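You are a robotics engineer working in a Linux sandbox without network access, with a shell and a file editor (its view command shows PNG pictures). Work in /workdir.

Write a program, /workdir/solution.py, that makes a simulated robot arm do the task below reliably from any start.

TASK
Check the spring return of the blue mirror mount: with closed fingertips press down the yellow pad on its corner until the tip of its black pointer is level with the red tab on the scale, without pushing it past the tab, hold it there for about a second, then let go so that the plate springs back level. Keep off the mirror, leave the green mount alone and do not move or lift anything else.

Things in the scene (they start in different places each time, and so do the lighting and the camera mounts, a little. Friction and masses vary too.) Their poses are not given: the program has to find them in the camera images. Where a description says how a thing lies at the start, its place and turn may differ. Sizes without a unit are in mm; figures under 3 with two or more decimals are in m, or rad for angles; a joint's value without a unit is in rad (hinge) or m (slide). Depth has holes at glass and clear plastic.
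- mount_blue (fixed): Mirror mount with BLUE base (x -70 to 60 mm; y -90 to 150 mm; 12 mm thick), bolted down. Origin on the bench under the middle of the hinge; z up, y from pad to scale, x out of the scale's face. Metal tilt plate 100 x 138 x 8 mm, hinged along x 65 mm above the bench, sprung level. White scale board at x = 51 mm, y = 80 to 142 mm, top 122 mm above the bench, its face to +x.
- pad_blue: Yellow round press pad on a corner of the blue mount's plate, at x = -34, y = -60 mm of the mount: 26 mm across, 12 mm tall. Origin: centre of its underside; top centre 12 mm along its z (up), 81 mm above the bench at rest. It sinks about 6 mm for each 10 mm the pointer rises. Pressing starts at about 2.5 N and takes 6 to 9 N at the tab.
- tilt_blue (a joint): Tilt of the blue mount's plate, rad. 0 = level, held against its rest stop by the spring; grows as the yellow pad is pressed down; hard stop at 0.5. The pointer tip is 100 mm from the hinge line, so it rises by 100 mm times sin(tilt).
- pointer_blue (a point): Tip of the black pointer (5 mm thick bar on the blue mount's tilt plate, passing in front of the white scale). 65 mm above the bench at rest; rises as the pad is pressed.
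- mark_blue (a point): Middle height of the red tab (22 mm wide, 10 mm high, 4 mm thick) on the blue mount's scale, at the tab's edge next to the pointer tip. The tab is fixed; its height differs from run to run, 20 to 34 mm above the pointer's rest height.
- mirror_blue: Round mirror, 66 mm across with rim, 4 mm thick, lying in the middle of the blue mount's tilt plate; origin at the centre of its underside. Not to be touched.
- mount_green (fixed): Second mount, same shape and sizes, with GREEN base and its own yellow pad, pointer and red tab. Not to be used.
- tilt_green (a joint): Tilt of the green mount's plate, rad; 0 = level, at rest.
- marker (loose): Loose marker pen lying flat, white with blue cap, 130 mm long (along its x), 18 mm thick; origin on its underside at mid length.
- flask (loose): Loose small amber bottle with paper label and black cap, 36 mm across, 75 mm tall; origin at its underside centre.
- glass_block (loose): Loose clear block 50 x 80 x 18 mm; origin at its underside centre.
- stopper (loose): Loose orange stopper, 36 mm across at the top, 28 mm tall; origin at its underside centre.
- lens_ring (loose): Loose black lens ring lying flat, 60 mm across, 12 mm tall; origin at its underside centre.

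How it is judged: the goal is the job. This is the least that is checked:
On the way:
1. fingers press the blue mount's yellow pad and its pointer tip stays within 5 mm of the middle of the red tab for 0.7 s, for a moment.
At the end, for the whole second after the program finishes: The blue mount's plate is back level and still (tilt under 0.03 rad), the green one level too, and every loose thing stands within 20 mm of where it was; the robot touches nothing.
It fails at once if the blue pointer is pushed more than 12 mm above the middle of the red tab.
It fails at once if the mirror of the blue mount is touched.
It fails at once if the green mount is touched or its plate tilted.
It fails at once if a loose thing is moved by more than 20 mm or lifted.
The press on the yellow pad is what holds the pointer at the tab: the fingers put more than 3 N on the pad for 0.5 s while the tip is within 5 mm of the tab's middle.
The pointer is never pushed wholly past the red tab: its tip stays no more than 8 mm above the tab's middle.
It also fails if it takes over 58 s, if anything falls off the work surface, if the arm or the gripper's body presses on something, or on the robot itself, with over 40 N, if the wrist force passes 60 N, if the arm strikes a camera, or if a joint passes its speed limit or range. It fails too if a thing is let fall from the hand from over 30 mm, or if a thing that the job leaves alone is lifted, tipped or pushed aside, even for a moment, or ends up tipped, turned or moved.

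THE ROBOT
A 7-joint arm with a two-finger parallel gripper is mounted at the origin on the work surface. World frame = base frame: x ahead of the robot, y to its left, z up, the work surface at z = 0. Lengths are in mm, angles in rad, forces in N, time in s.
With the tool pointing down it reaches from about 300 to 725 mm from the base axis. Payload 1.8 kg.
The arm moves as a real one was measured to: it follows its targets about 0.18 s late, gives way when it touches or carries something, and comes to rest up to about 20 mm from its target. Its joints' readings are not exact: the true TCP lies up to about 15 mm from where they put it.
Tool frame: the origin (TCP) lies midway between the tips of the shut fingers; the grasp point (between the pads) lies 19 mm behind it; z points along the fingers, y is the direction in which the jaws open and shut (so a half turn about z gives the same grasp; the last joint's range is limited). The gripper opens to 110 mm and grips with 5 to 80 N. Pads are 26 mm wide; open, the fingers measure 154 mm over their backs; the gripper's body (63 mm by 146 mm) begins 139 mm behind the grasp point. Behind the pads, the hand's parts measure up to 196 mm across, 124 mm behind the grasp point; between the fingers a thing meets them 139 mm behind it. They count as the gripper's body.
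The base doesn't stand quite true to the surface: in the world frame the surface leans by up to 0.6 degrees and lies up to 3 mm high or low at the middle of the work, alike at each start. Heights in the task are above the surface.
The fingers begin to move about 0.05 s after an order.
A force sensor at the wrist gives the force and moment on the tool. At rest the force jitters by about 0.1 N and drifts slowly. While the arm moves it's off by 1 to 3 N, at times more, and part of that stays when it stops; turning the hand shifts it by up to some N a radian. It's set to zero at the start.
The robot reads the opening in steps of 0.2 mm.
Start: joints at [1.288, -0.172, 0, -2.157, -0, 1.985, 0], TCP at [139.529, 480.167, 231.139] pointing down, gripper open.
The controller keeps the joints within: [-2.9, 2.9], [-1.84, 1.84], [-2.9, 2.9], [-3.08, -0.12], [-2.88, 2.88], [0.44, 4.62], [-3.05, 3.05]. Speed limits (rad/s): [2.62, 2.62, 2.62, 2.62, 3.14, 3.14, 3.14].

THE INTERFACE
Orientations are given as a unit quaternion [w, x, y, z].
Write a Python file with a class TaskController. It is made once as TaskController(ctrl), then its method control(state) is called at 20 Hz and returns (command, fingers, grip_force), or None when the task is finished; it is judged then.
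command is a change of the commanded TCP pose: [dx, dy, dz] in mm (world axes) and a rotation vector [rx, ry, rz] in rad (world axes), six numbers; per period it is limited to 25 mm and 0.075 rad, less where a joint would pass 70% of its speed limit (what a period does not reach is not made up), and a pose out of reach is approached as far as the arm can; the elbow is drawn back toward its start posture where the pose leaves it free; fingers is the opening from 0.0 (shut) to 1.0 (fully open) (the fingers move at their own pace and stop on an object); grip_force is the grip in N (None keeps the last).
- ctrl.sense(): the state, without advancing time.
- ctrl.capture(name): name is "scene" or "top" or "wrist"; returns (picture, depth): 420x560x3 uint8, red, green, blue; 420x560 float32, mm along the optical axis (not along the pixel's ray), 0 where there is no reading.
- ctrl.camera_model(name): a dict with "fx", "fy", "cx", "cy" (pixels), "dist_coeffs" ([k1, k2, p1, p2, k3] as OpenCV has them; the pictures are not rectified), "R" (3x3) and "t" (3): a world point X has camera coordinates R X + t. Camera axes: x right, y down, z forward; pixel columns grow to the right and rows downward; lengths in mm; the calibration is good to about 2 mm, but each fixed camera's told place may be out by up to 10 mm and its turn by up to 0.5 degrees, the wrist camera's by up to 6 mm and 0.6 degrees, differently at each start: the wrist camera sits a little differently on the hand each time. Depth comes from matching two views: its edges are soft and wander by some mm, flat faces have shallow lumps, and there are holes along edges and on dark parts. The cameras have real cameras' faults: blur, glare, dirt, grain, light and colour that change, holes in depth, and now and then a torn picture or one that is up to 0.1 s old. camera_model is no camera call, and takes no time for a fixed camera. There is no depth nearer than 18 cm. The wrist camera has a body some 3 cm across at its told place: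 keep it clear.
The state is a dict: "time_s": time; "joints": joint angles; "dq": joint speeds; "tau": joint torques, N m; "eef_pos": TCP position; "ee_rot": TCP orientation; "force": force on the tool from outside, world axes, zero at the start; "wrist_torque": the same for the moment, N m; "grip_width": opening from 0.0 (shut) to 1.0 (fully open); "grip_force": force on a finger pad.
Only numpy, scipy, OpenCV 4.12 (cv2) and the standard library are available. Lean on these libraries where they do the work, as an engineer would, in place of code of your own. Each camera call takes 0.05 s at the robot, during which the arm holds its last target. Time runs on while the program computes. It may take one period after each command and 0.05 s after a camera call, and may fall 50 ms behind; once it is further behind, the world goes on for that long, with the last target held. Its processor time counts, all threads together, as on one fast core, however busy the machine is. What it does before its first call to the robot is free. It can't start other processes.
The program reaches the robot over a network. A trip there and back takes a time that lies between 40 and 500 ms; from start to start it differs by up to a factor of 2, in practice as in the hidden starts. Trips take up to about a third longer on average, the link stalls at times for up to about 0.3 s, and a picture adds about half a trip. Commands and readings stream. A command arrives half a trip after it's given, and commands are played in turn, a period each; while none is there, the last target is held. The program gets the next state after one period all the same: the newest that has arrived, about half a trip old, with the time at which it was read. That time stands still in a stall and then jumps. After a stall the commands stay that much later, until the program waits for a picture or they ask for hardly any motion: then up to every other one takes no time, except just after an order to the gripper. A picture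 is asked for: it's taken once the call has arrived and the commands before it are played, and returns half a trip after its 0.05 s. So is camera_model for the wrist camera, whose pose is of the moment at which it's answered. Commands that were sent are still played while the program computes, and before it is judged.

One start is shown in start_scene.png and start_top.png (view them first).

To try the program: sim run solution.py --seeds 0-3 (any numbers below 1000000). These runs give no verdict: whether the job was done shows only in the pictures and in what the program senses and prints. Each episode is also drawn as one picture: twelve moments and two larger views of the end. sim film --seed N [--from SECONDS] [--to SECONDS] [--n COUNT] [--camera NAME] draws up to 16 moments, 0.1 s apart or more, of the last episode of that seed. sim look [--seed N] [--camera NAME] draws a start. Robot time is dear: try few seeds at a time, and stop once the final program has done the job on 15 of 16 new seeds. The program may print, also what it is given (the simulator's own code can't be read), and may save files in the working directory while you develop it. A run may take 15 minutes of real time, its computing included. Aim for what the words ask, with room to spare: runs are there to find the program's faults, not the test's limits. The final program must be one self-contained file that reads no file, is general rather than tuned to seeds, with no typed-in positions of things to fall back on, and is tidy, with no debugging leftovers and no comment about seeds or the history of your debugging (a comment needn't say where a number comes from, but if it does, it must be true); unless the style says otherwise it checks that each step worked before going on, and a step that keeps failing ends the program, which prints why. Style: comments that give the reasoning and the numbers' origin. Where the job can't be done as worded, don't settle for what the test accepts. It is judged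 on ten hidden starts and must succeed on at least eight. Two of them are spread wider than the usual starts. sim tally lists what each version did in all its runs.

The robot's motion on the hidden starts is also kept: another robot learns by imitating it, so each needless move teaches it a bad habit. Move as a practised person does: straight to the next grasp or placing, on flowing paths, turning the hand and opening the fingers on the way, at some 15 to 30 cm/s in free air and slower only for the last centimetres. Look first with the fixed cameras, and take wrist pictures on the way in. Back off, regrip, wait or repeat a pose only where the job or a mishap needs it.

View /workdir/start_scene.png

View /workdir/start_top.png

```bash
cd /workdir; ls -la; sim --help; sim run --help; sim look --help; sim film --help; python3 -c "import cv2,scipy,numpy;print(cv2.__version__,scipy.__version__,numpy.__version__)"; nproc
```

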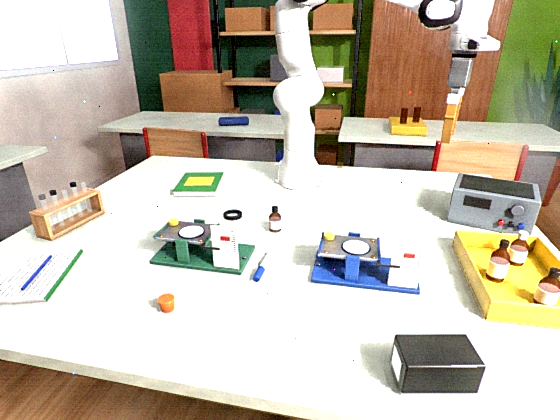

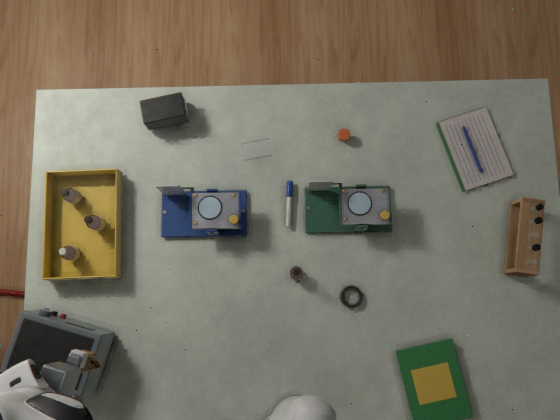

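```text
total 584
drwxr-xr-x  3 agent agent   4096 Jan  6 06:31 .
drwxr-xr-x 23 root  root    4096 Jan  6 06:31 ..
drwxr-xr-x  2 agent agent   4096 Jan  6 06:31 pics
-rw-r--r--  1 agent agent 274960 Jan  1  1970 start_scene.png
-rw-r--r--  1 agent agent 304582 Jan  1  1970 start_top.png
usage: sim [-h] {run,look,film,tally} ...

positional arguments:
  {run,look,film,tally}

options:
  -h, --help            show this help message and exit
usage: sim run [-h] [--seeds SEEDS] [--film] program

positional arguments:
  program

options:
  -h, --help     show this help message and exit
  --seeds SEEDS
  --film
usage: sim look [-h] [--seed SEED] [--camera CAMERA]

options:
  -h, --help       show this help message and exit
  --seed SEED
  --camera CAMERA
usage: sim film [-h] [--seed SEED] [--from START] [--to STOP] [--n N]
                [--camera CAMERA]

options:
  -h, --help       show this help message and exit
  --seed SEED
  --from START
  --to STOP
  --n N
  --camera CAMERA
4.12.0 1.16.1 2.3.5
4
```

```bash
cd /workdir; for s in 1 2 3; do sim look --seed $s; done; sim look --seed 1 --camera wrist; ls pics
mkdir -p d; cat > probe.py <<'E'
import numpy as np, pickle, time
class TaskController:
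    def __init__(s, ctrl):
        s.c=ctrl
    def control(s, st):
        D={'st':st}
        for n in ('scene','top','wrist'):
            D[n]=(s.c.capture(n), s.c.camera_model(n), s.c.sense())
            print(n,D[n][1],D[n][2]['time_s'])
        print(st)
        pickle.dump(D,open('d/p_%d.pkl'%(time.time()*1000),'wb'))
        return None
E
sim run probe.py --seeds 0-1; ls d
```

```text
picture: /workdir/pics/look_1.png
picture: /workdir/pics/look_2.png
picture: /workdir/pics/look_3.png
picture: /workdir/pics/look_4.png
look_1.png
look_2.png
look_3.png
look_4.png
seed 0: ran (2.41 s)
  peaks (forces smoothed over 0.04 s; joint_speed as a share of its limit): {'wrist_N': 0.05, 'joint_speed': 0.0}
  printed:
    scene {'fx': 376.80125, 'fy': 376.74, 'cx': 274.90625, 'cy': 213.9625, 'dist_coeffs': array([-0.04981,  0.05189, -0.00034,  0.00079, -0.01515]), 'R': array([[-0.20243105,  0.97929403,  0.00220693],
           [ 0.44486599,  0.09396596, -0.89065406],
           [-0.87241958, -0.17931425, -0.45467624]]), 't': array([  65.69833265, -158.67258912, 1439.22127451])} 0.225
    top {'fx': 533.1374999999999, 'fy': 533.1374999999999, 'cx': 277.3125, 'cy': 218.6, 'dist_coeffs': array([0.0073, 0.    , 0.    , 0.    , 0.    ]), 'R': array([[-0.01014143, -0.99990507,  0.00932726],
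           [-0.98584319,  0.00843674, -0.16745753],
           [ 0.16736294, -0.01089347, -0.98583517]]), 't': array([  29.06537181,  538.45130644, 1394.98715319])} 0.525
    wrist {'fx': 532.525, 'fy': 532.525, 'cx': 272.58750000000003, 'cy': 212.5625, 'dist_coeffs': array([0.0161, 0.    , 0.    , 0.    , 0.    ]), 'R': array([[ 9.60313379e-01, -2.78923312e-01,  2.46044889e-05],
           [-2.69604691e-01, -9.28207404e-01,  2.56406562e-01],
           [-7.14949293e-02, -2.46237286e-01, -9.66569022e-01]]), 't': array([ -5.96107635, 449.18442429, 585.30053559])} 1.025
    {'time_s': 0.0, 'joints': array([ 1.28799197e+00, -1.69319695e-01,  8.03203405e-06, -2.15741267e+00,
           -1.53654311e-07,  1.98526277e+00,  1.49405420e-05]), 'dq': array([-8.43921349e-04, -2.47705188e-04, -8.67882870e-04, -8.07419701e-05,
            2.70263554e-04,  1.19528182e-03, -7.25816762e-05]), 'tau': array([-1.23334743e-02, -2.72904190e+01, -1.59883097e-01,  2.54592933e+01,
            7.65571575e-01,  2.72584750e+00,  1.80065795e-02]), 'eef_pos': array([139.40096072, 479.72551217, 229.6245716 ]), 'ee_rot': array([ 0.00085023,  0.79970427,  0.60039244, -0.0011312 ]), 'force': array([0., 0., 0.]), 'wrist_torque': array([-0.00312758, -0.00202303, -0.00470438]), 'grip_force': 0.0, 'grip_width': 1.0}
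seed 1: ran (2.57 s)
  peaks (forces smoothed over 0.04 s; joint_speed as a share of its limit): {'wrist_N': 0.05, 'joint_speed': 0.0}
  printed:
    scene {'fx': 376.80125, 'fy': 376.74, 'cx': 274.90625, 'cy': 213.9625, 'dist_coeffs': array([-0.04981,  0.05189, -0.00034,  0.00079, -0.01515]), 'R': array([[-0.16929823,  0.98556302,  0.00190997],
           [ 0.42500562,  0.07475492, -0.90209862],
           [-0.88921782, -0.15191195, -0.4315257 ]]), 't': array([  41.30482196, -160.46683688, 1426.82214016])} 0.2583
    top {'fx': 533.1374999999999, 'fy': 533.1374999999999, 'cx': 277.3125, 'cy': 218.6, 'dist_coeffs': array([0.0073, 0.    , 0.    , 0.    , 0.    ]), 'R': array([[-1.97482407e-02, -9.99804625e-01,  8.47506911e-04],
           [-9.84470181e-01,  1.92974446e-02, -1.74488024e-01],
           [ 1.74437579e-01, -4.28017679e-03, -9.84658931e-01]]), 't': array([  56.11983821,  528.70839305, 1412.40169726])} 0.575
    wrist {'fx': 532.525, 'fy': 532.525, 'cx': 272.58750000000003, 'cy': 212.5625, 'dist_coeffs': array([0.0161, 0.    , 0.    , 0.    , 0.    ]), 'R': array([[ 9.60313421e-01, -2.78923168e-01,  2.45203269e-05],
           [-2.69604544e-01, -9.28207491e-01,  2.56406402e-01],
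           [-7.14949261e-02, -2.46237120e-01, -9.66569064e-01]]), 't': array([ -5.96018159, 449.18477548, 585.29980909])} 1.1667
    {'time_s': 0.0, 'joints': array([ 1.28800159e+00, -1.69310876e-01, -5.38845640e-06, -2.15742225e+00,
            2.56479824e-06,  1.98528823e+00, -4.08053319e-06]), 'dq': array([-7.22342346e-04,  6.10619481e-05,  7.18351353e-04,  6.38513448e-04,
            3.74627790e-04,  5.64191873e-04,  1.65613751e-04]), 'tau': array([-8.25179898e-03, -2.72600475e+01, -1.45282390e-01,  2.54954472e+01,
            7.92626158e-01,  2.73751230e+00,  1.75310429e-02]), 'eef_pos': array([139.40280127, 479.72898987, 229.6178642 ]), 'ee_rot': array([ 0.0008462 ,  0.79969997,  0.60039817, -0.00112982]), 'force': array([0., 0., 0.]), 'wrist_torque': array([ 0.00464233, -0.01062143,  0.00314246]), 'grip_force': 0.0, 'grip_width': 1.0}
2 run
p_1799217096264.pkl
p_1799217096944.pkl
```

View /workdir/pics/look_1.png

View /workdir/pics/look_2.png

View /workdir/pics/look_3.png

View /workdir/pics/look_4.png

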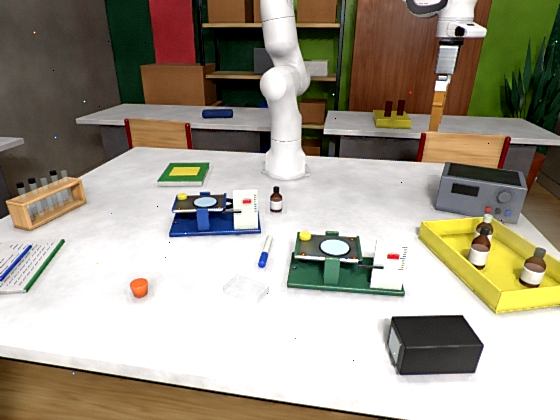

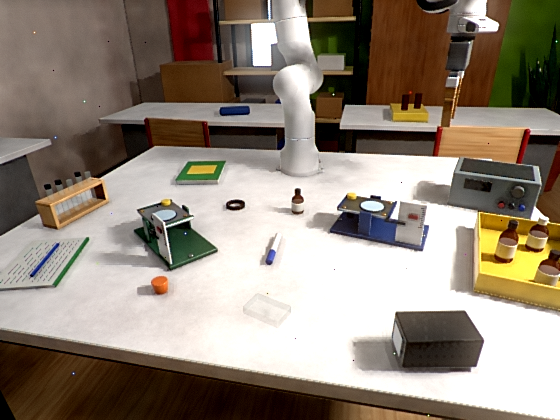

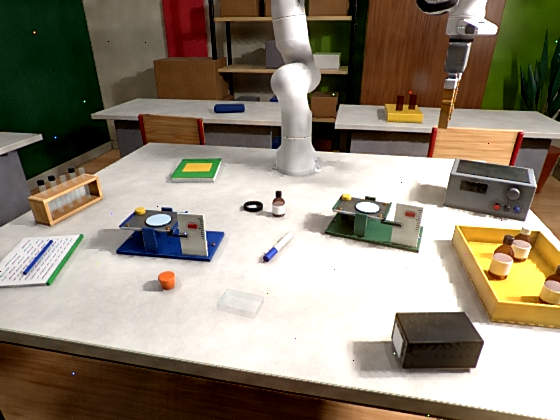

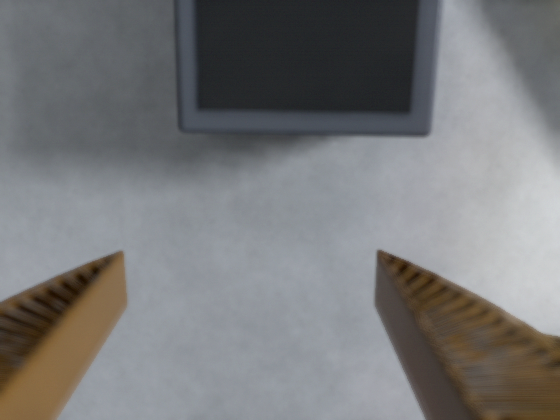

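```bash
cd /workdir; rm pics/*; for s in $(seq 4 19); do sim look --seed $s --camera scene; sim look --seed $s --camera top; done >log; cat > m.py <<'E'
import cv2,numpy as np
L=[l.split()[-1] for l in open('log')]
for k,n in ((0,'s'),(1,'t')):
    I=[cv2.imread(p) for p in L[k::2]]
    I=[i[150:350,70:500] if k==0 else i[100:330,90:490] for i in I]
    cv2.imwrite(f'all_{n}.png',np.vstack([np.hstack(I[i:i+4]) for i in range(0,16,4)]))
E
python3 m.py
```

View /workdir/all_s.png

View /workdir/all_t.png

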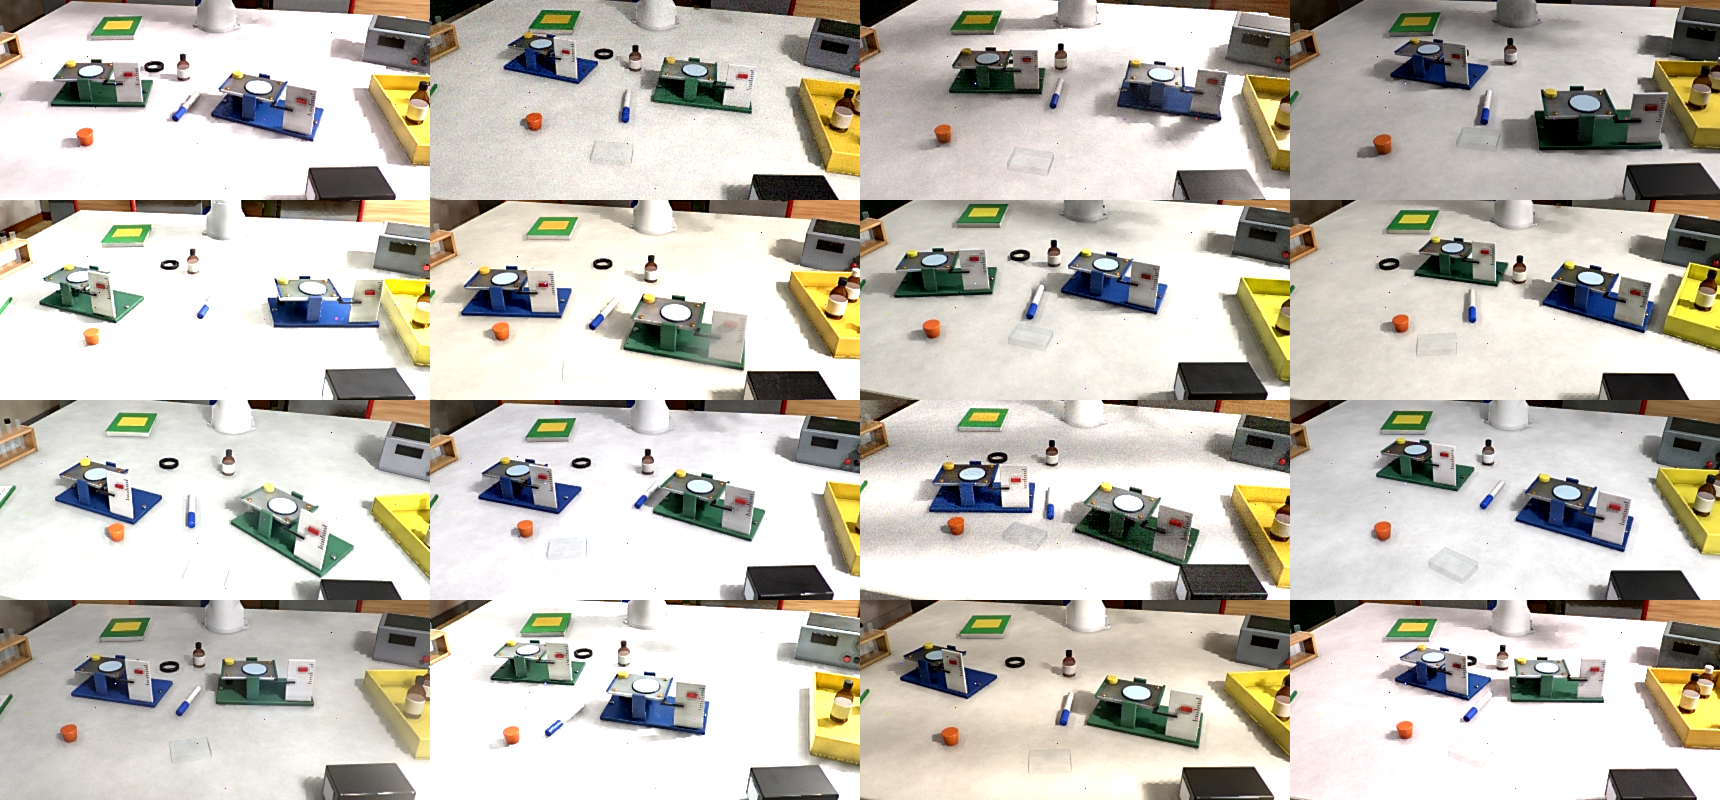

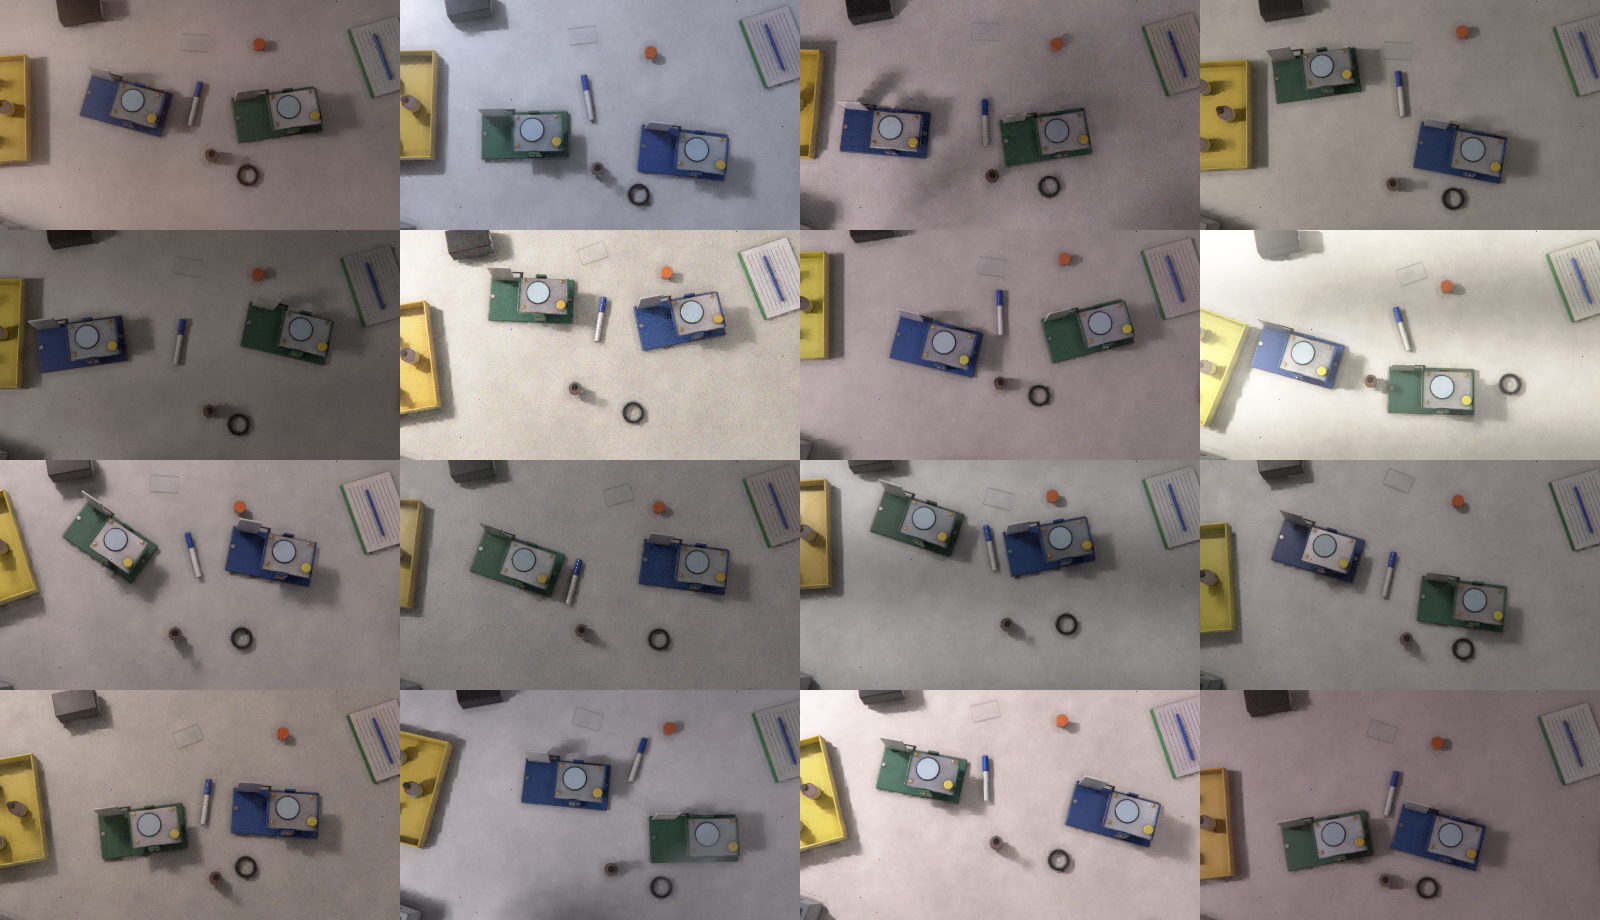

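```bash
cd /workdir; cat > m.py <<'E'
import cv2,numpy as np,pickle,glob
rows=[]
for f,(s,t) in zip(sorted(glob.glob('d/p_*')),[((305,215),(150,170)),((155,165),(300,210))]):
    D=pickle.load(open(f,'rb'));r=[];r2=[]
    for n,o in (('scene',s),('top',t)):
        (im,d),cm,_=D[n]
        sl=np.s_[o[1]:o[1]+85,o[0]:o[0]+125]
        r.append(cv2.resize(im[sl][...,::-1],None,fx=6,fy=6,interpolation=cv2.INTER_CUBIC))
        v,u=np.mgrid[:420,:560];K=np.array([[cm['fx'],0,cm['cx']],[0,cm['fy'],cm['cy']],[0,0,1]])
        p=cv2.undistortPoints(np.stack([u,v],-1).reshape(-1,1,2).astype('f4'),K,cm['dist_coeffs']).reshape(420,560,2)
        X=(np.dstack([p*d[...,None],d])-cm['t'])@cm['R']
        z=cv2.applyColorMap(np.clip((X[...,2]+10)*1.8,0,255).astype('u1'),cv2.COLORMAP_TURBO);z[d==0]=0
        r2.append(cv2.resize(z[sl],None,fx=6,fy=6,interpolation=cv2.INTER_NEAREST))
        print(n,-cm['R'].T@cm['t'])
    rows+=[np.hstack(r),np.hstack(r2)]
cv2.imwrite('z.png',np.vstack(rows))
from scipy.spatial.transform import Rotation as R
cm=D['wrist'][1];st=D['wrist'][2];Rt=R.from_quat(st['ee_rot'],scalar_first=True).as_matrix()
print(Rt, Rt.T@(-cm['R'].T@cm['t']-st['eef_pos']), cm['R']@Rt)
E
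python3 m.py
```

View /workdir/z.png

```text
scene [1343.9478129   188.03851281  470.87461982]
top [ 275.22998358   51.95148185 1482.93966675]
scene [1339.49223673  208.64472172  512.91233782]
top [ 297.65416636   39.71608877 1465.12401944]
[[ 2.79063759e-01  9.60272249e-01 -7.90909885e-04]
 [ 9.60268395e-01 -2.79064880e-01 -2.72053676e-03]
 [-2.83317112e-03 -2.82550762e-07 -9.99995987e-01]] [  84.04553834    5.87190454 -221.18193267] [[ 1.47351111e-04  9.99999989e-01 -2.53046121e-05]
 [-9.67291577e-01  1.36112543e-04 -2.53667078e-01]
 [-2.53667071e-01  6.18550639e-05  9.67291586e-01]]
```

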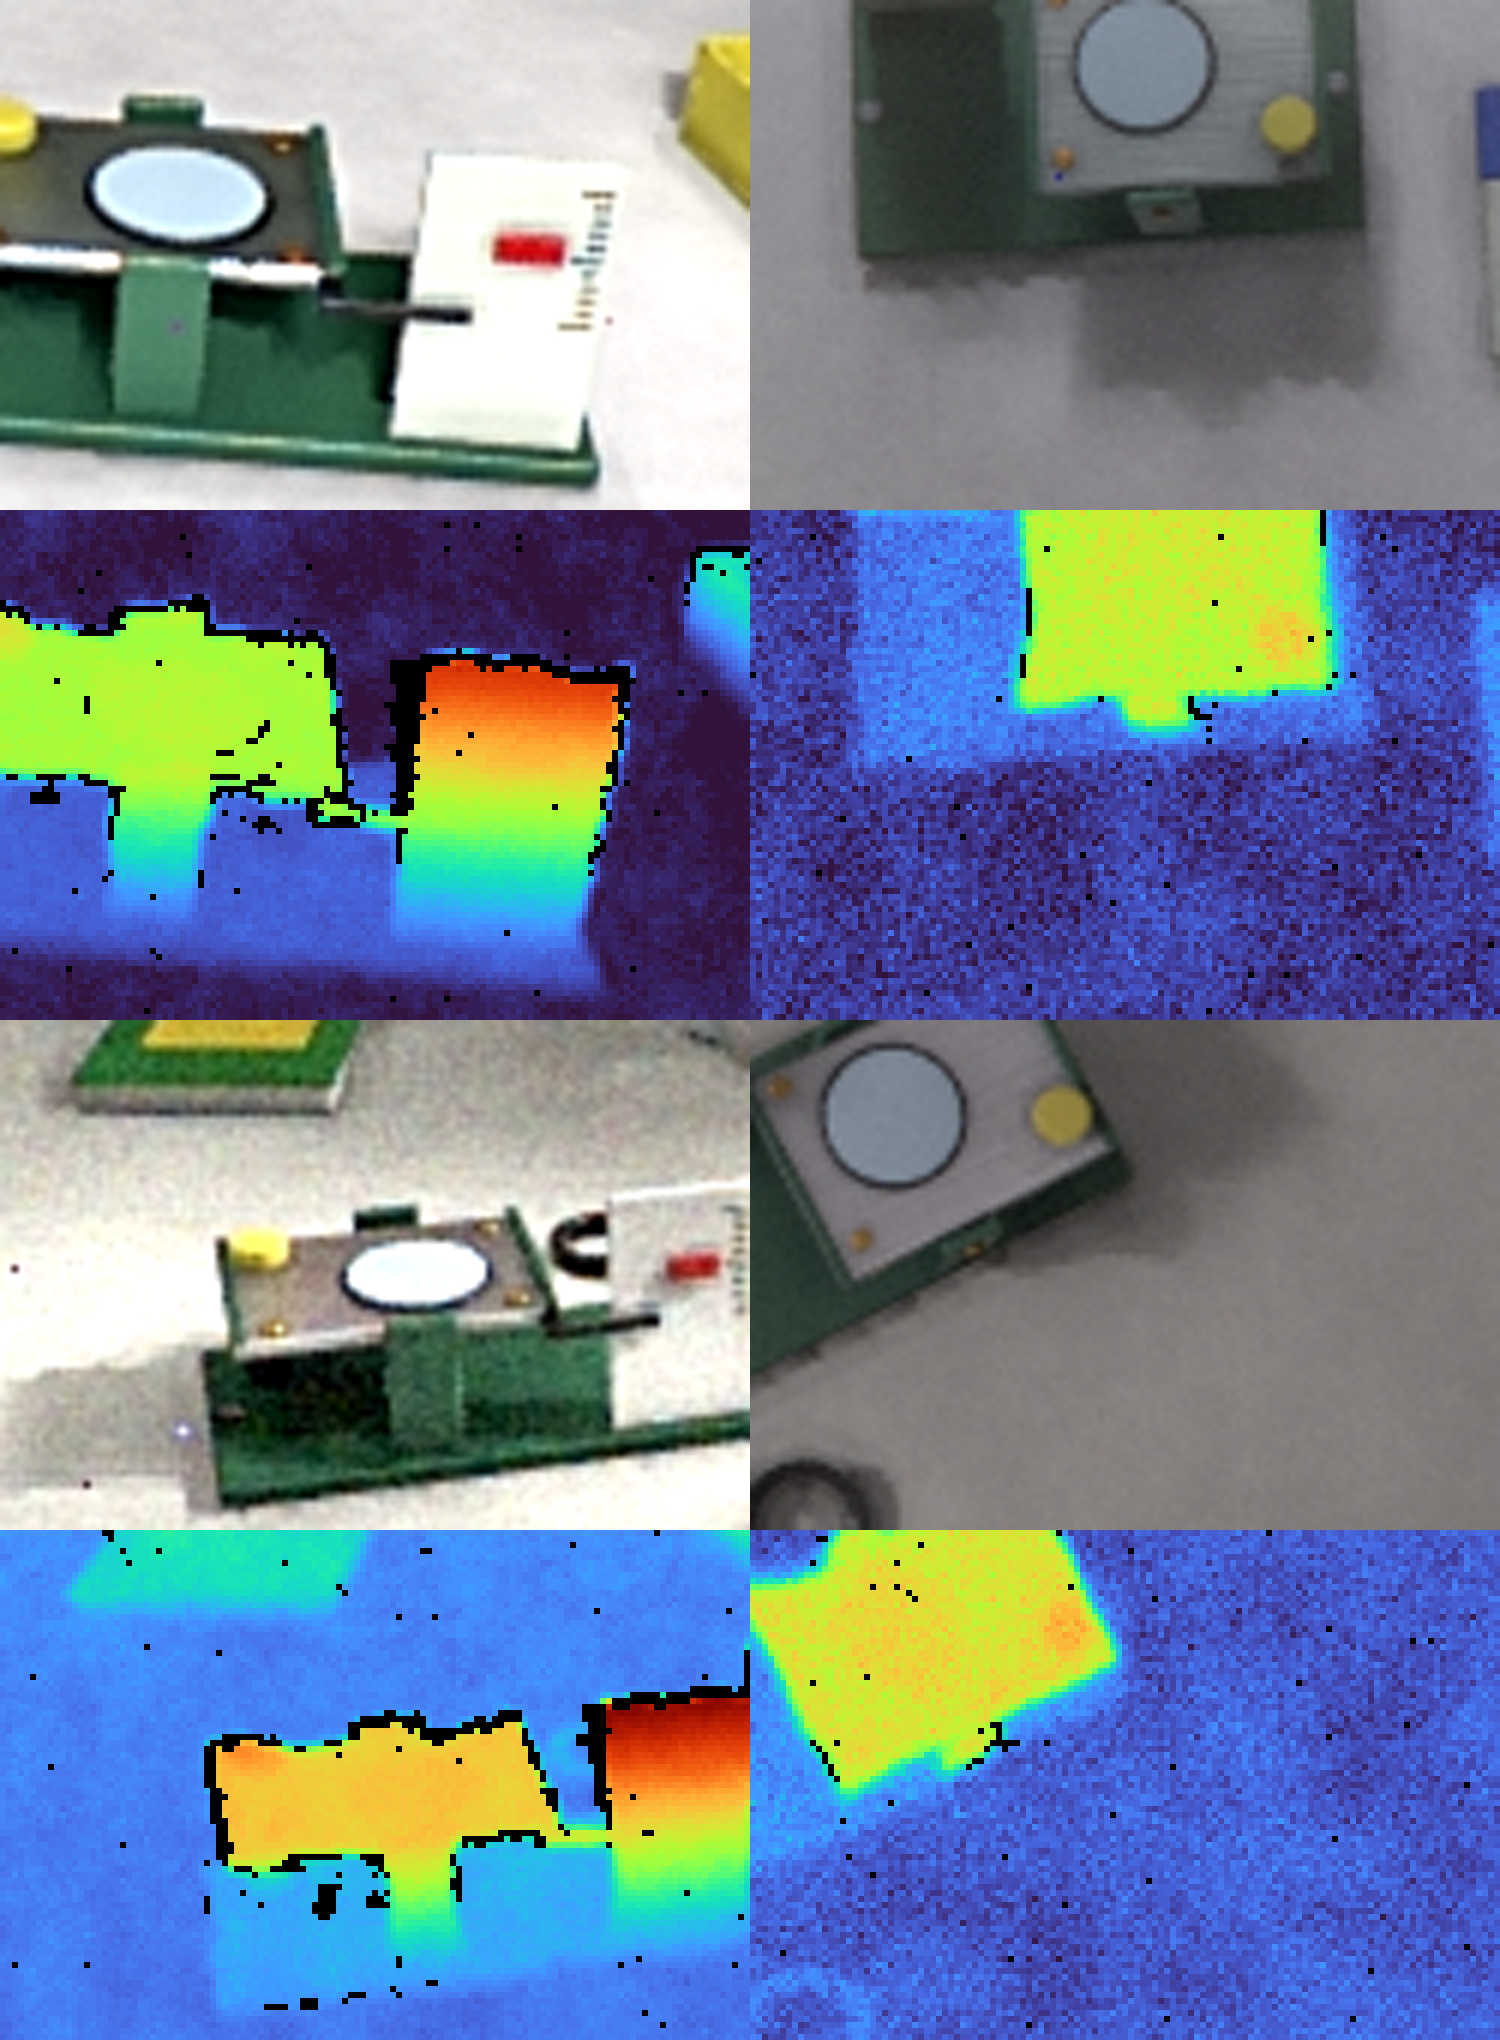

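```bash
cd /workdir; cat > probe.py <<'E'
import numpy as np, pickle, time
class TaskController:
    def __init__(s, ctrl):
        s.c=ctrl
    def control(s, st):
        D={'st':st}
        for n in ('top','scene'):
            D[n]=(s.c.capture(n), s.c.camera_model(n), s.c.sense())
        f='d/p_%d.pkl'%(time.time()*1e6)
        print(f,D['top'][2]['time_s'],D['scene'][2]['time_s'])
        pickle.dump(D,open(f,'wb'))
        return None
E
sim run probe.py --seeds 2-17 | grep -v -e peaks -e printed
```

```text
seed 2: ran (1.98 s)
    d/p_1799217246317893.pkl 0.275 0.5833
seed 3: ran (1.77 s)
    d/p_1799217245913715.pkl 0.175 0.4
seed 4: ran (1.82 s)
    d/p_1799217246009244.pkl 0.2 0.4583
seed 5: ran (2.1 s)
    d/p_1799217246247243.pkl 0.425 0.7167
seed 6: ran (1.87 s)
    d/p_1799217248714269.pkl 0.175 0.5083
seed 7: ran (1.88 s)
    d/p_1799217249175274.pkl 0.2167 0.5083
seed 8: ran (1.82 s)
    d/p_1799217249219153.pkl 0.2 0.4667
seed 9: ran (1.83 s)
    d/p_1799217249169623.pkl 0.2083 0.4667
seed 10: ran (1.75 s)
    d/p_1799217251826848.pkl 0.1667 0.3833
seed 11: ran (1.86 s)
    d/p_1799217251990713.pkl 0.2167 0.45
seed 12: ran (2.08 s)
    d/p_1799217252239928.pkl 0.2333 0.6667
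seed 13: ran (2.07 s)
    d/p_1799217252113616.pkl 0.2667 0.6167
seed 14: ran (1.77 s)
    d/p_1799217254684123.pkl 0.175 0.425
seed 15: ran (1.87 s)
    d/p_1799217254864926.pkl 0.2 0.4917
seed 16: ran (1.93 s)
    d/p_1799217255357118.pkl 0.2667 0.5417
seed 17: ran (1.77 s)
    d/p_1799217255258256.pkl 0.1667 0.4167
16 run
```

```bash
cd /workdir; cat > vis.py <<'E'
import cv2
import numpy as np
from scipy import ndimage
from scipy.spatial.transform import Rotation

UP = np.array([0.0, 0.0, 1.0])
PAD = np.array([-34.0, -60.0, 81.0])
def rot_z(a): return Rotation.from_rotvec(a * UP).as_matrix()

class View:
    def __init__(self, picture, depth, model):
        self.rgb = picture.astype(np.float32)
        self.depth = depth
        self.K = np.array([[model["fx"], 0, model["cx"]], [0, model["fy"], model["cy"]], [0, 0, 1]])
        self.dist = np.asarray(model["dist_coeffs"], float)
        self.R, self.t = np.asarray(model["R"], float), np.asarray(model["t"], float)
        self.eye = -self.R.T @ self.t
    def rays(self, pixels):
        pixels = np.asarray(pixels, float)
        xy = cv2.undistortPoints(pixels.reshape(-1, 1, 2), self.K, self.dist).reshape(-1, 2)
        return (np.c_[xy, np.ones(len(xy))] @ self.R).reshape(*pixels.shape[:-1], 3)
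    def points(self, mask):
        v, u = np.nonzero(mask & (self.depth > 0))
        if not len(u): return np.empty((0,3)), np.empty((0,3))
        return self.eye + self.rays(np.c_[u, v]) * self.depth[v, u, None], self.rgb[v, u]
    def project(self, pts):
        uv, _ = cv2.projectPoints(pts.reshape(-1, 3), cv2.Rodrigues(self.R)[0], self.t, self.K, self.dist)
        return uv.reshape(*pts.shape[:-1], 2)
    def sample(self, pts):
        uv = self.project(pts).astype(np.float32)
        return cv2.remap(self.rgb, uv, None, cv2.INTER_CUBIC, borderMode=cv2.BORDER_REPLICATE)

def bench(view):
    grid = np.zeros(view.depth.shape, bool); grid[::5, ::5] = True
    p, c = view.points(grid)
    keep = (np.abs(p[:, 0] - 500) < 280) & (np.abs(p[:, 1]) < 400) & (np.abs(p[:, 2]) < 45)
    p, c = p[keep], c[keep]
    A = np.c_[p[:, :2], np.ones(len(p))]
    plane = np.array([0, 0, np.median(p[:, 2])])
    for band in (15, 8, 6):
        on = np.abs(p[:, 2] - A @ plane) < band
        plane = np.linalg.lstsq(A[on], p[on, 2], rcond=None)[0]
    return plane, np.median(c[on], axis=0)
E
cat > t1.py <<'E'
from vis import *
import pickle,glob
rows=[]
for f in sorted(glob.glob('d/p_*')):
    D=pickle.load(open(f,'rb'))
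    v=View(*D['top'][0],D['top'][1]);pl,w=bench(v)
    s=View(*D['scene'][0],D['scene'][1]);pl2,w2=bench(s)
    print(np.round(pl*[1000,1000,1],1),round(pl@[500,0,1],1),w,np.round(pl2*[1000,1000,1],1),round(pl2@[500,0,1],1),w2)
    rgb=cv2.GaussianBlur(v.rgb,(0,0),1)/w
    r,g,b=rgb.transpose(2,0,1);m=rgb.max(2)+.05
    yel=(np.minimum(r,g)-b)/m; blu=(b-np.maximum(r,g))/m
    n,lab,st,cen=cv2.connectedComponentsWithStats((yel>.2).astype('u1'))
    for i in range(1,n):
        if 20<st[i,4]<300:
            p,_=v.points(lab==i)
            if len(p):
                c=np.median(p,0);h=c[2]-pl@[c[0],c[1],1]
                if h>50:print('    ',st[i,4],c.round(),round(h),yel[lab==i].max().round(2))
    rows.append(np.clip(np.dstack([blu*400,yel*300,yel*300]),0,255).astype('u1')[80:340,70:490])
cv2.imwrite('z.png',np.vstack([np.hstack(rows[i:i+3]) for i in range(0,18,3)]))
E
python3 t1.py
```

View /workdir/z.png

```text
[-3.  -0.1  0.2] -1.3 [132. 130. 134.] [-0.  -4.2 -6.2] -6.2 [237. 234. 234.]
     78 [603. 148.  76.] 78 0.45
     89 [ 443. -205.   75.] 76 0.51
[-4.8 -6.3  5.4] 3.0 [132. 128. 126.] [-8.8 -2.2 15.4] 11.0 [255. 254. 239.]
     87 [ 512. -171.   81.] 77 0.46
     29 [480. 250.  80.] 79 0.23
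[ -3.3 -13.5  11.6] 10.0 [132. 123. 122.] [  0.1 -11.8  -1.5] -1.5 [255. 252. 242.]
     72 [ 583. -323.   92.] 78 0.44
     77 [397. 189.  84.] 76 0.4
[-4.4 -7.8 -6.7] -8.9 [129. 115. 111.] [-5.5 -7.6 12.7] 9.9 [255. 255. 255.]
     83 [ 542. -300.   69.] 76 0.48
     78 [531. 142.  71.] 82 0.48
[-2.4 -8.8 -5.4] -6.6 [151. 153. 166.] [ -5.7 -11.5   9.8] 6.9 [237. 231. 224.]
     79 [462. 111.  71.] 79 0.41
     77 [ 392. -319.   78.] 82 0.43
[ 1.8 -5.1  8. ] 8.9 [122. 117. 113.] [-2.2 -0.4 -2.8] -3.9 [255. 252. 245.]
     97 [ 517. -291.   88.] 78 0.5
     87 [398. 208.  86.] 79 0.47
     47 [198. 451. 292.] 286 0.39
[ -1.2 -14.4   9.1] 8.6 [134. 122. 125.] [ 0.6 -8.1  4.6] 5.0 [236. 224. 219.]
     66 [ 567. -628.   99.] 81 0.24
     31 [ 538. -648.   95.] 78 0.24
     22 [ 504. -640.   97.] 80 0.25
     82 [ 482. -234.   90.] 78 0.5
     48 [ 486. -603.   96.] 79 0.24
     85 [468. 215.  82.] 76 0.5
     49 [ 464. -632.   94.] 76 0.25
     29 [ 430. -608.   97.] 80 0.22
     29 [ 430. -631.   97.] 79 0.24
     29 [ 394. -621.   95.] 77 0.23
[-0.4 -9.6  0.9] 0.7 [202. 193. 183.] [ 2.  -1.8 -1.9] -0.9 [255.  255.  248.5]
     72 [667. 102.  76.] 77 0.39
     63 [ 615. -324.   82.] 79 0.39
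[ 3.6 -7.8 -0.9] 0.9 [134. 126. 120.] [-6.6 -6.2  9.1] 5.8 [228. 222. 219.]
     92 [648. 160.  76.] 76 0.47
     81 [ 411. -236.   82.] 80 0.48
     29 [184. 447. 283.] 287 0.27
[-2.  -8.8  8. ] 6.9 [99. 93. 89.] [  4.  -14.4  -4.6] -2.6 [255. 255. 255.]
     81 [533. 214.  80.] 75 0.5
     93 [ 545. -345.   86.] 77 0.53
[-3.3 -2.7  0. ] -1.6 [146. 134. 136.] [ 1.7 -5.1  1.4] 2.3 [240. 236. 227.]
     88 [ 573. -352.   77.] 78 0.52
     80 [477.  85.  75.] 77 0.51
     46 [ 461. -626.   80.] 80 0.22
     49 [ 441. -596.   77.] 77 0.21
     45 [ 426. -624.   79.] 78 0.22
     101 [ 389. -610.   78.] 77 0.22
[-7.3 -8.5  6.7] 3.0 [231. 226. 217.] [ -5.2 -10.4   5.3] 2.7 [204. 196. 187.]
     75 [461. 223.  81.] 79 0.43
     80 [ 381. -162.   83.] 77 0.44
[ 4.1 -6.   9.8] 11.8 [119. 114. 113.] [  3.1 -10.3  -2.7] -1.1 [251. 246. 251.]
     26 [ 547. -634.   98.] 82 0.24
     79 [ 531. -311.   94.] 80 0.46
     77 [531. 161.  88.] 77 0.43
     59 [ 400. -611.   94.] 79 0.24
[ 4.1 -3.6  2.5] 4.6 [143. 132. 130.] [  6.1 -12.7 -10.1] -7.0 [243. 245. 240.]
     82 [572. 190.  80.] 76 0.47
     81 [ 560. -284.   81.] 75 0.5
[ 1.4 -9.1  5.7] 6.4 [132. 128. 127.] [-0.  -0.8 -0.6] -0.6 [245. 237. 231.]
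     79 [619. 157.  82.] 77 0.42
     78 [ 608. -231.   84.] 75 0.44
     54 [ 538. -610.   90.] 78 0.22
     68 [ 505. -604.   89.] 77 0.22
[-6.  -4.2  6.7] 3.7 [129. 124. 122.] [-0.1 -2.4 -3.6] -3.6 [198. 196. 196.]
     70 [554. 173.  83.] 80 0.46
     91 [ 422. -242.   81.] 76 0.5
[-5.1 -5.5  1.7] -0.8 [140.  134.  138.5] [ 1.6 -9.2 -0.6] 0.2 [255. 255. 255.]
     83 [555.  34.  79.] 80 0.48
     119 [ 528. -617.   82.] 79 0.22
     111 [ 474. -600.   82.] 79 0.21
     70 [ 419. -324.   80.] 78 0.34
     159 [ 411. -593.   81.] 78 0.21
[ -1.  -13.9   8.6] 8.1 [141. 129. 123.] [-2.8 -3.7 -7.4] -8.8 [211. 208. 204.]
     84 [ 492. -291.   88.] 75 0.49
     81 [469.  74.  83.] 76 0.48
     27 [204. 437. 314.] 312 0.25
     36 [180. 446. 273.] 271 0.29
```

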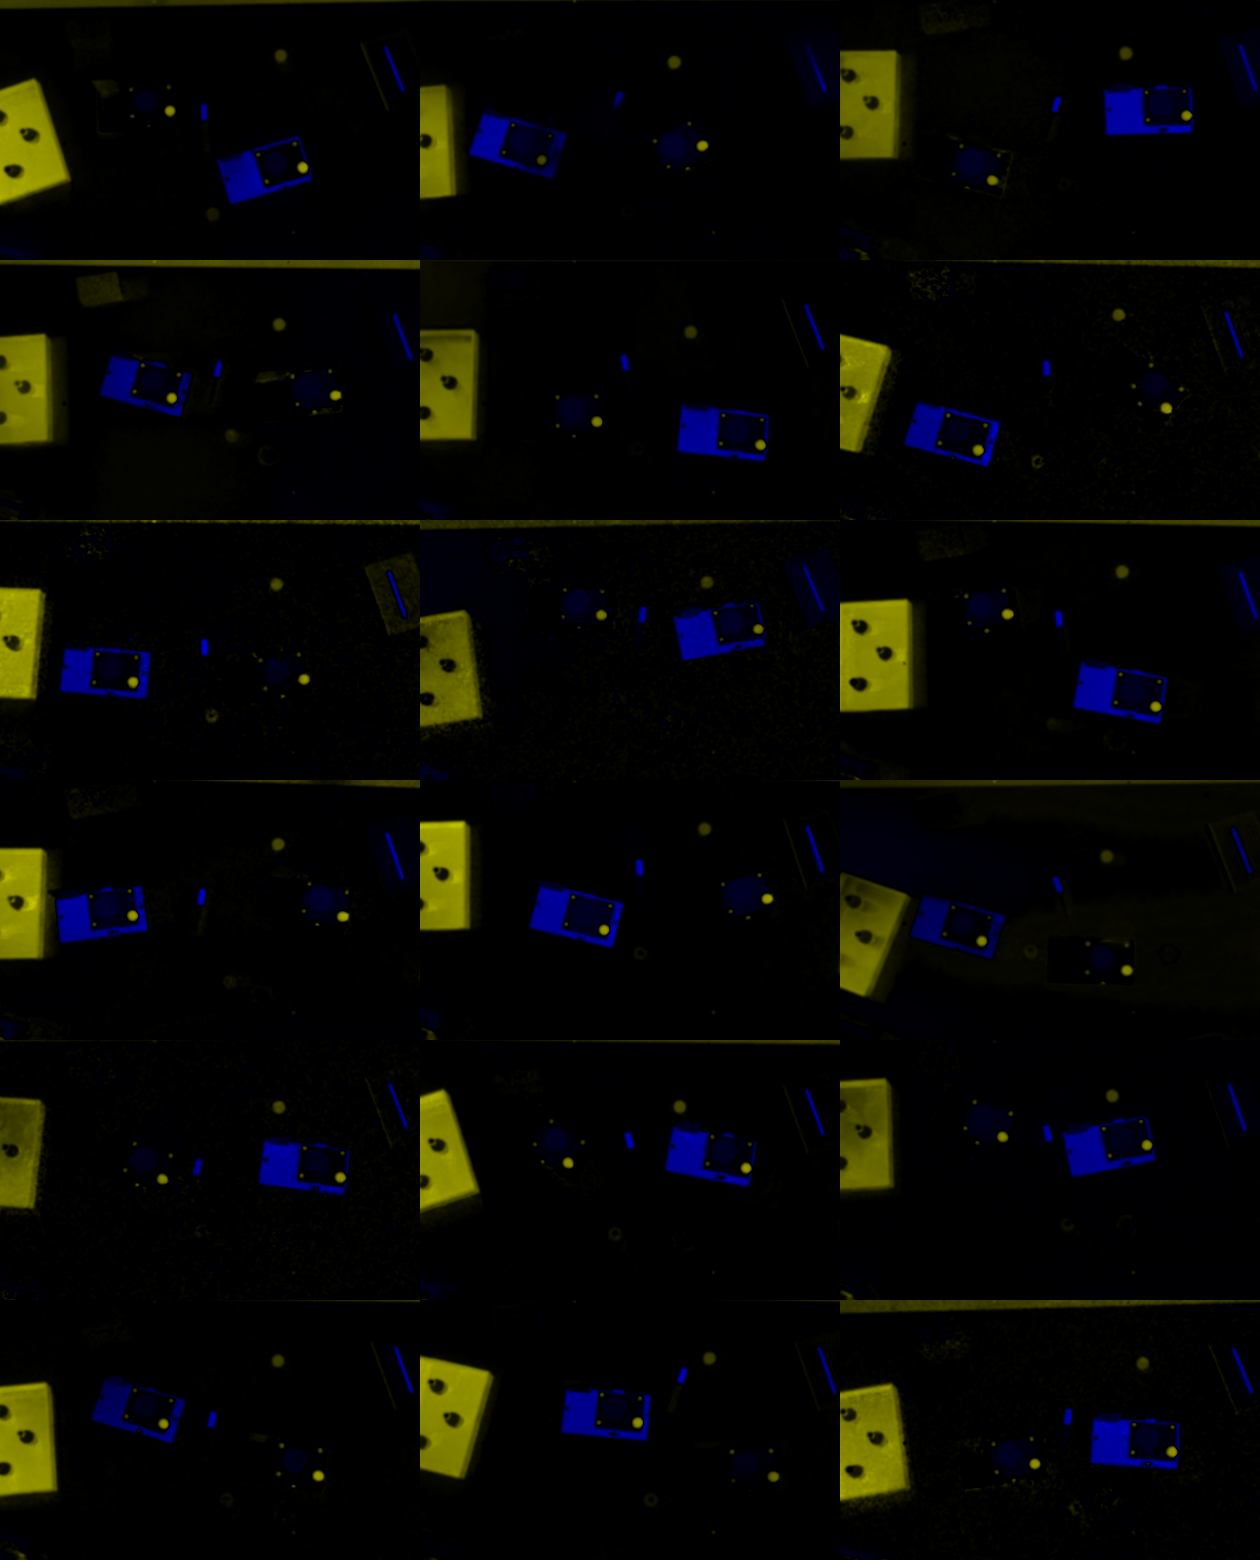

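```bash
cd /workdir; cat >> vis.py <<'E'

from scipy import optimize
BASE_X, BASE_Y, BASE_TOP = (-70.0, 60.0), (-90.0, 150.0), 12.0
def tints(rgb, white):
    c = cv2.GaussianBlur(rgb, (0, 0), 1.0) / white
    r, g, b = np.moveaxis(c, -1, 0)
    level = c.max(axis=-1) + 0.05
    return (b - np.maximum(r, g)) / level, (np.minimum(r, g) - b) / level, (r - np.maximum(g, b)) / level
def look_up(image, uv):
    return ndimage.map_coordinates(image, [uv[..., 1], uv[..., 0]], order=1, mode="nearest")
class Mount:
    def __init__(self, origin, yaw):
        self.origin, self.yaw, self.R = np.asarray(origin, float), yaw, rot_z(yaw)
    def world(self, local): return self.origin + np.asarray(local) @ self.R.T
    def local(self, world): return (world - self.origin) @ self.R
def hit(view, pixels, point, normal):
    rays = view.rays(pixels)
    return view.eye + rays * (((point - view.eye) @ normal) / (rays @ normal))[..., None]
def find_mount(top):
    plane, white = bench(top)
    blue, yellow, _ = tints(top.rgb, white)
    n, labels, stats, centres = cv2.connectedComponentsWithStats((blue > 0.15).astype(np.uint8))
    best=None
    for i in 1 + np.argsort(-stats[1:, 4])[:3]:
        v, u = np.nonzero(labels == i)
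        xy = hit(top, np.c_[u, v], 12*UP, UP)[:, :2].mean(0)
        z = plane @ [*xy, 1]
        p = hit(top, np.c_[u, v], (z + BASE_TOP) * UP, UP)[:, :2]
        centre, (w, h), ang = cv2.minAreaRect(p.astype(np.float32))
        yaw0 = np.radians(ang + (90 if w > h else 0))
        s = np.linspace(-.45, .45, 25)[:, None]
        edge = np.vstack([s * [130, 0] + [0, 120], s * [130, 0] - [0, 120], s * [0, 240] + [65, 0], s * [0, 240] - [65, 0]])
        out = np.repeat([[0, 1], [0, -1], [1, 0], [-1, 0]], 25, axis=0)
        probes = np.stack([edge - 2.5 * out, edge + 2.5 * out]) + [-5, 30]
        probes = np.dstack([probes, np.full((2, 100), BASE_TOP)])
        def cost(q):
            b = look_up(blue, top.project(Mount([q[0], q[1], z], q[2] / 100).world(probes)))
            return (b[1] - b[0]).mean()
        c=[]
        for yaw in (yaw0, yaw0 + np.pi):
            o = np.array(centre) - (rot_z(yaw) @ [-5, 30, 0])[:2]
            q0 = np.r_[o, 100 * yaw]
            r = optimize.minimize(cost, q0, method="Nelder-Mead", options=dict(initial_simplex=q0 + np.vstack([np.zeros(3), 6 * np.eye(3)]), xatol=.2, fatol=1e-3))
            m = Mount([*r.x[:2], z], r.x[2] / 100)
            c.append((look_up(yellow, top.project(m.world([PAD])))[0], r.fun, w,h,m))
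        return max(c, key=lambda a: a[0]), yellow
E
cat > t1.py <<'E'
from vis import *
import pickle,glob,time
rows=[]
for f in sorted(glob.glob('d/p_*')):
    D=pickle.load(open(f,'rb'))
    v=View(*D['top'][0],D['top'][1])
    s=View(*D['scene'][0],D['scene'][1]);pl2,w2=bench(s)
    t=time.time();(y,c,w,h,m),yel=find_mount(v);t=time.time()-t
    uv=v.project(m.world([PAD]))[0];vv,uu=np.mgrid[:420,:560];k=(np.hypot(uu-uv[0],vv-uv[1])<10)&(yel>y/2)
    pp=m.local(hit(v,np.array([[uu[k].mean(),vv[k].mean()]]),m.world(PAD),UP))[0]
    m.origin[2]=pl2@[*m.world([51,110,0])[:2],1]
    p,_=s.points(np.ones((420,560),bool));l=m.local(p);k=(abs(l[:,0]-51)<30)&(abs(l[:,1]-111)<20)&(abs(l[:,2]-80)<30)
    bx=np.median(l[k,0])
    print(np.round([y,c,w,h,t],2),m.origin.round(),round(np.degrees(m.yaw)%360,1),pp.round(1),bx.round(1))
    Y,Z=np.meshgrid(np.arange(40,180,.5),np.arange(145,0,-.5))
    im=s.sample(m.world(np.dstack([Y*0+bx+4,Y,Z])))
    im=np.clip(im,0,255).astype('u1')[...,::-1].copy()
    cv2.rectangle(im,(80,46),(204,266),(0,255,0));cv2.circle(im,(120,160),2,(255,0,255))
    rows.append(im)
cv2.imwrite('z.png',np.vstack([np.hstack(rows[i:i+6]) for i in range(0,18,6)]))
E
python3 t1.py
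```

View /workdir/z.png

```text
[ 5.1000e-01 -1.4000e-01  1.3004e+02  2.3904e+02  2.0000e-02] [ 460. -140.   -6.] 15.6 [-34.3 -57.5  81. ] 55.1
[ 2.3000e-01 -1.2000e-01  2.3912e+02  1.3103e+02  2.0000e-02] [529. 296.   9.] 342.9 [-34.4 -58.3  81. ] 40.1
[ 4.3000e-01 -1.1000e-01  1.3045e+02  2.4605e+02  2.0000e-02] [ 614. -268.    0.] 3.6 [-35.7 -53.7  81. ] 55.2
[ 4.8000e-01 -1.2000e-01  2.3694e+02  1.2387e+02  2.0000e-02] [580. 190.   7.] 345.2 [-35.  -59.7  81. ] 52.4
[ 4.2000e-01 -1.2000e-01  2.4621e+02  1.3381e+02  2.0000e-02] [ 434. -270.    9.] 352.8 [-34.9 -54.3  81. ] 61.7
[ 4.5000e-01 -1.7000e-01  2.3941e+02  1.2970e+02  2.0000e-02] [446. 258.  -4.] 345.8 [-34.4 -60.2  81. ] 39.0
[ 4.8000e-01 -1.6000e-01  2.3837e+02  1.3183e+02  2.0000e-02] [507. 271.   2.] 355.7 [-34.2 -58.3  81. ] 61.6
[ 3.8000e-01 -8.0000e-02  1.3192e+02  2.3945e+02  2.0000e-02] [ 640. -258.   -0.] 9.8 [-35.2 -60.2  81. ] 36.8
[ 4.8000e-01 -1.6000e-01  2.4065e+02  1.3412e+02  2.0000e-02] [ 454. -184.    6.] 351.0 [-35.  -58.2  81. ] 46.9
[ 5.0000e-01 -1.7000e-01  1.2647e+02  2.4070e+02  2.0000e-02] [558. 280.  -8.] 10.1 [-35.8 -61.   81. ] 59.4
[ 5.0000e-01 -1.8000e-01  2.4162e+02  1.3347e+02  2.0000e-02] [523. 137.   1.] 347.7 [-34.1 -59.7  81. ] 55.3
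[ 4.3000e-01 -1.0000e-01  2.3767e+02  1.2447e+02  2.0000e-02] [510. 270.  -2.] 343.9 [-33.9 -59.6  81. ] 61.5
[ 4.5000e-01 -1.2000e-01  2.4006e+02  1.2909e+02  2.0000e-02] [ 574. -262.    1.] 351.9 [-36.3 -55.8  81. ] 37.2
[ 4.9000e-01 -1.2000e-01  2.3946e+02  1.3243e+02  2.0000e-02] [ 605. -234.   -4.] 349.2 [-35.5 -57.3  81. ] 54.4
[ 4.4000e-01 -1.2000e-01  1.3644e+02  2.4285e+02  2.0000e-02] [ 628. -168.   -1.] 13.2 [-35. -56.  81.] 52.6
[ 4.6000e-01 -1.1000e-01  2.3711e+02  1.2779e+02  2.0000e-02] [604. 220.  -4.] 344.7 [-34.6 -59.8  81. ] 54.6
[ 4.7000e-01 -1.4000e-01  2.3896e+02  1.2887e+02  2.0000e-02] [595.  89.  -1.] 355.8 [-35.4 -59.2  81. ] 68.7
[ 4.9000e-01 -1.5000e-01  2.3879e+02  1.3624e+02  2.0000e-02] [ 532. -237.   -9.] 354.9 [-35.1 -56.6  81. ] 58.5
```

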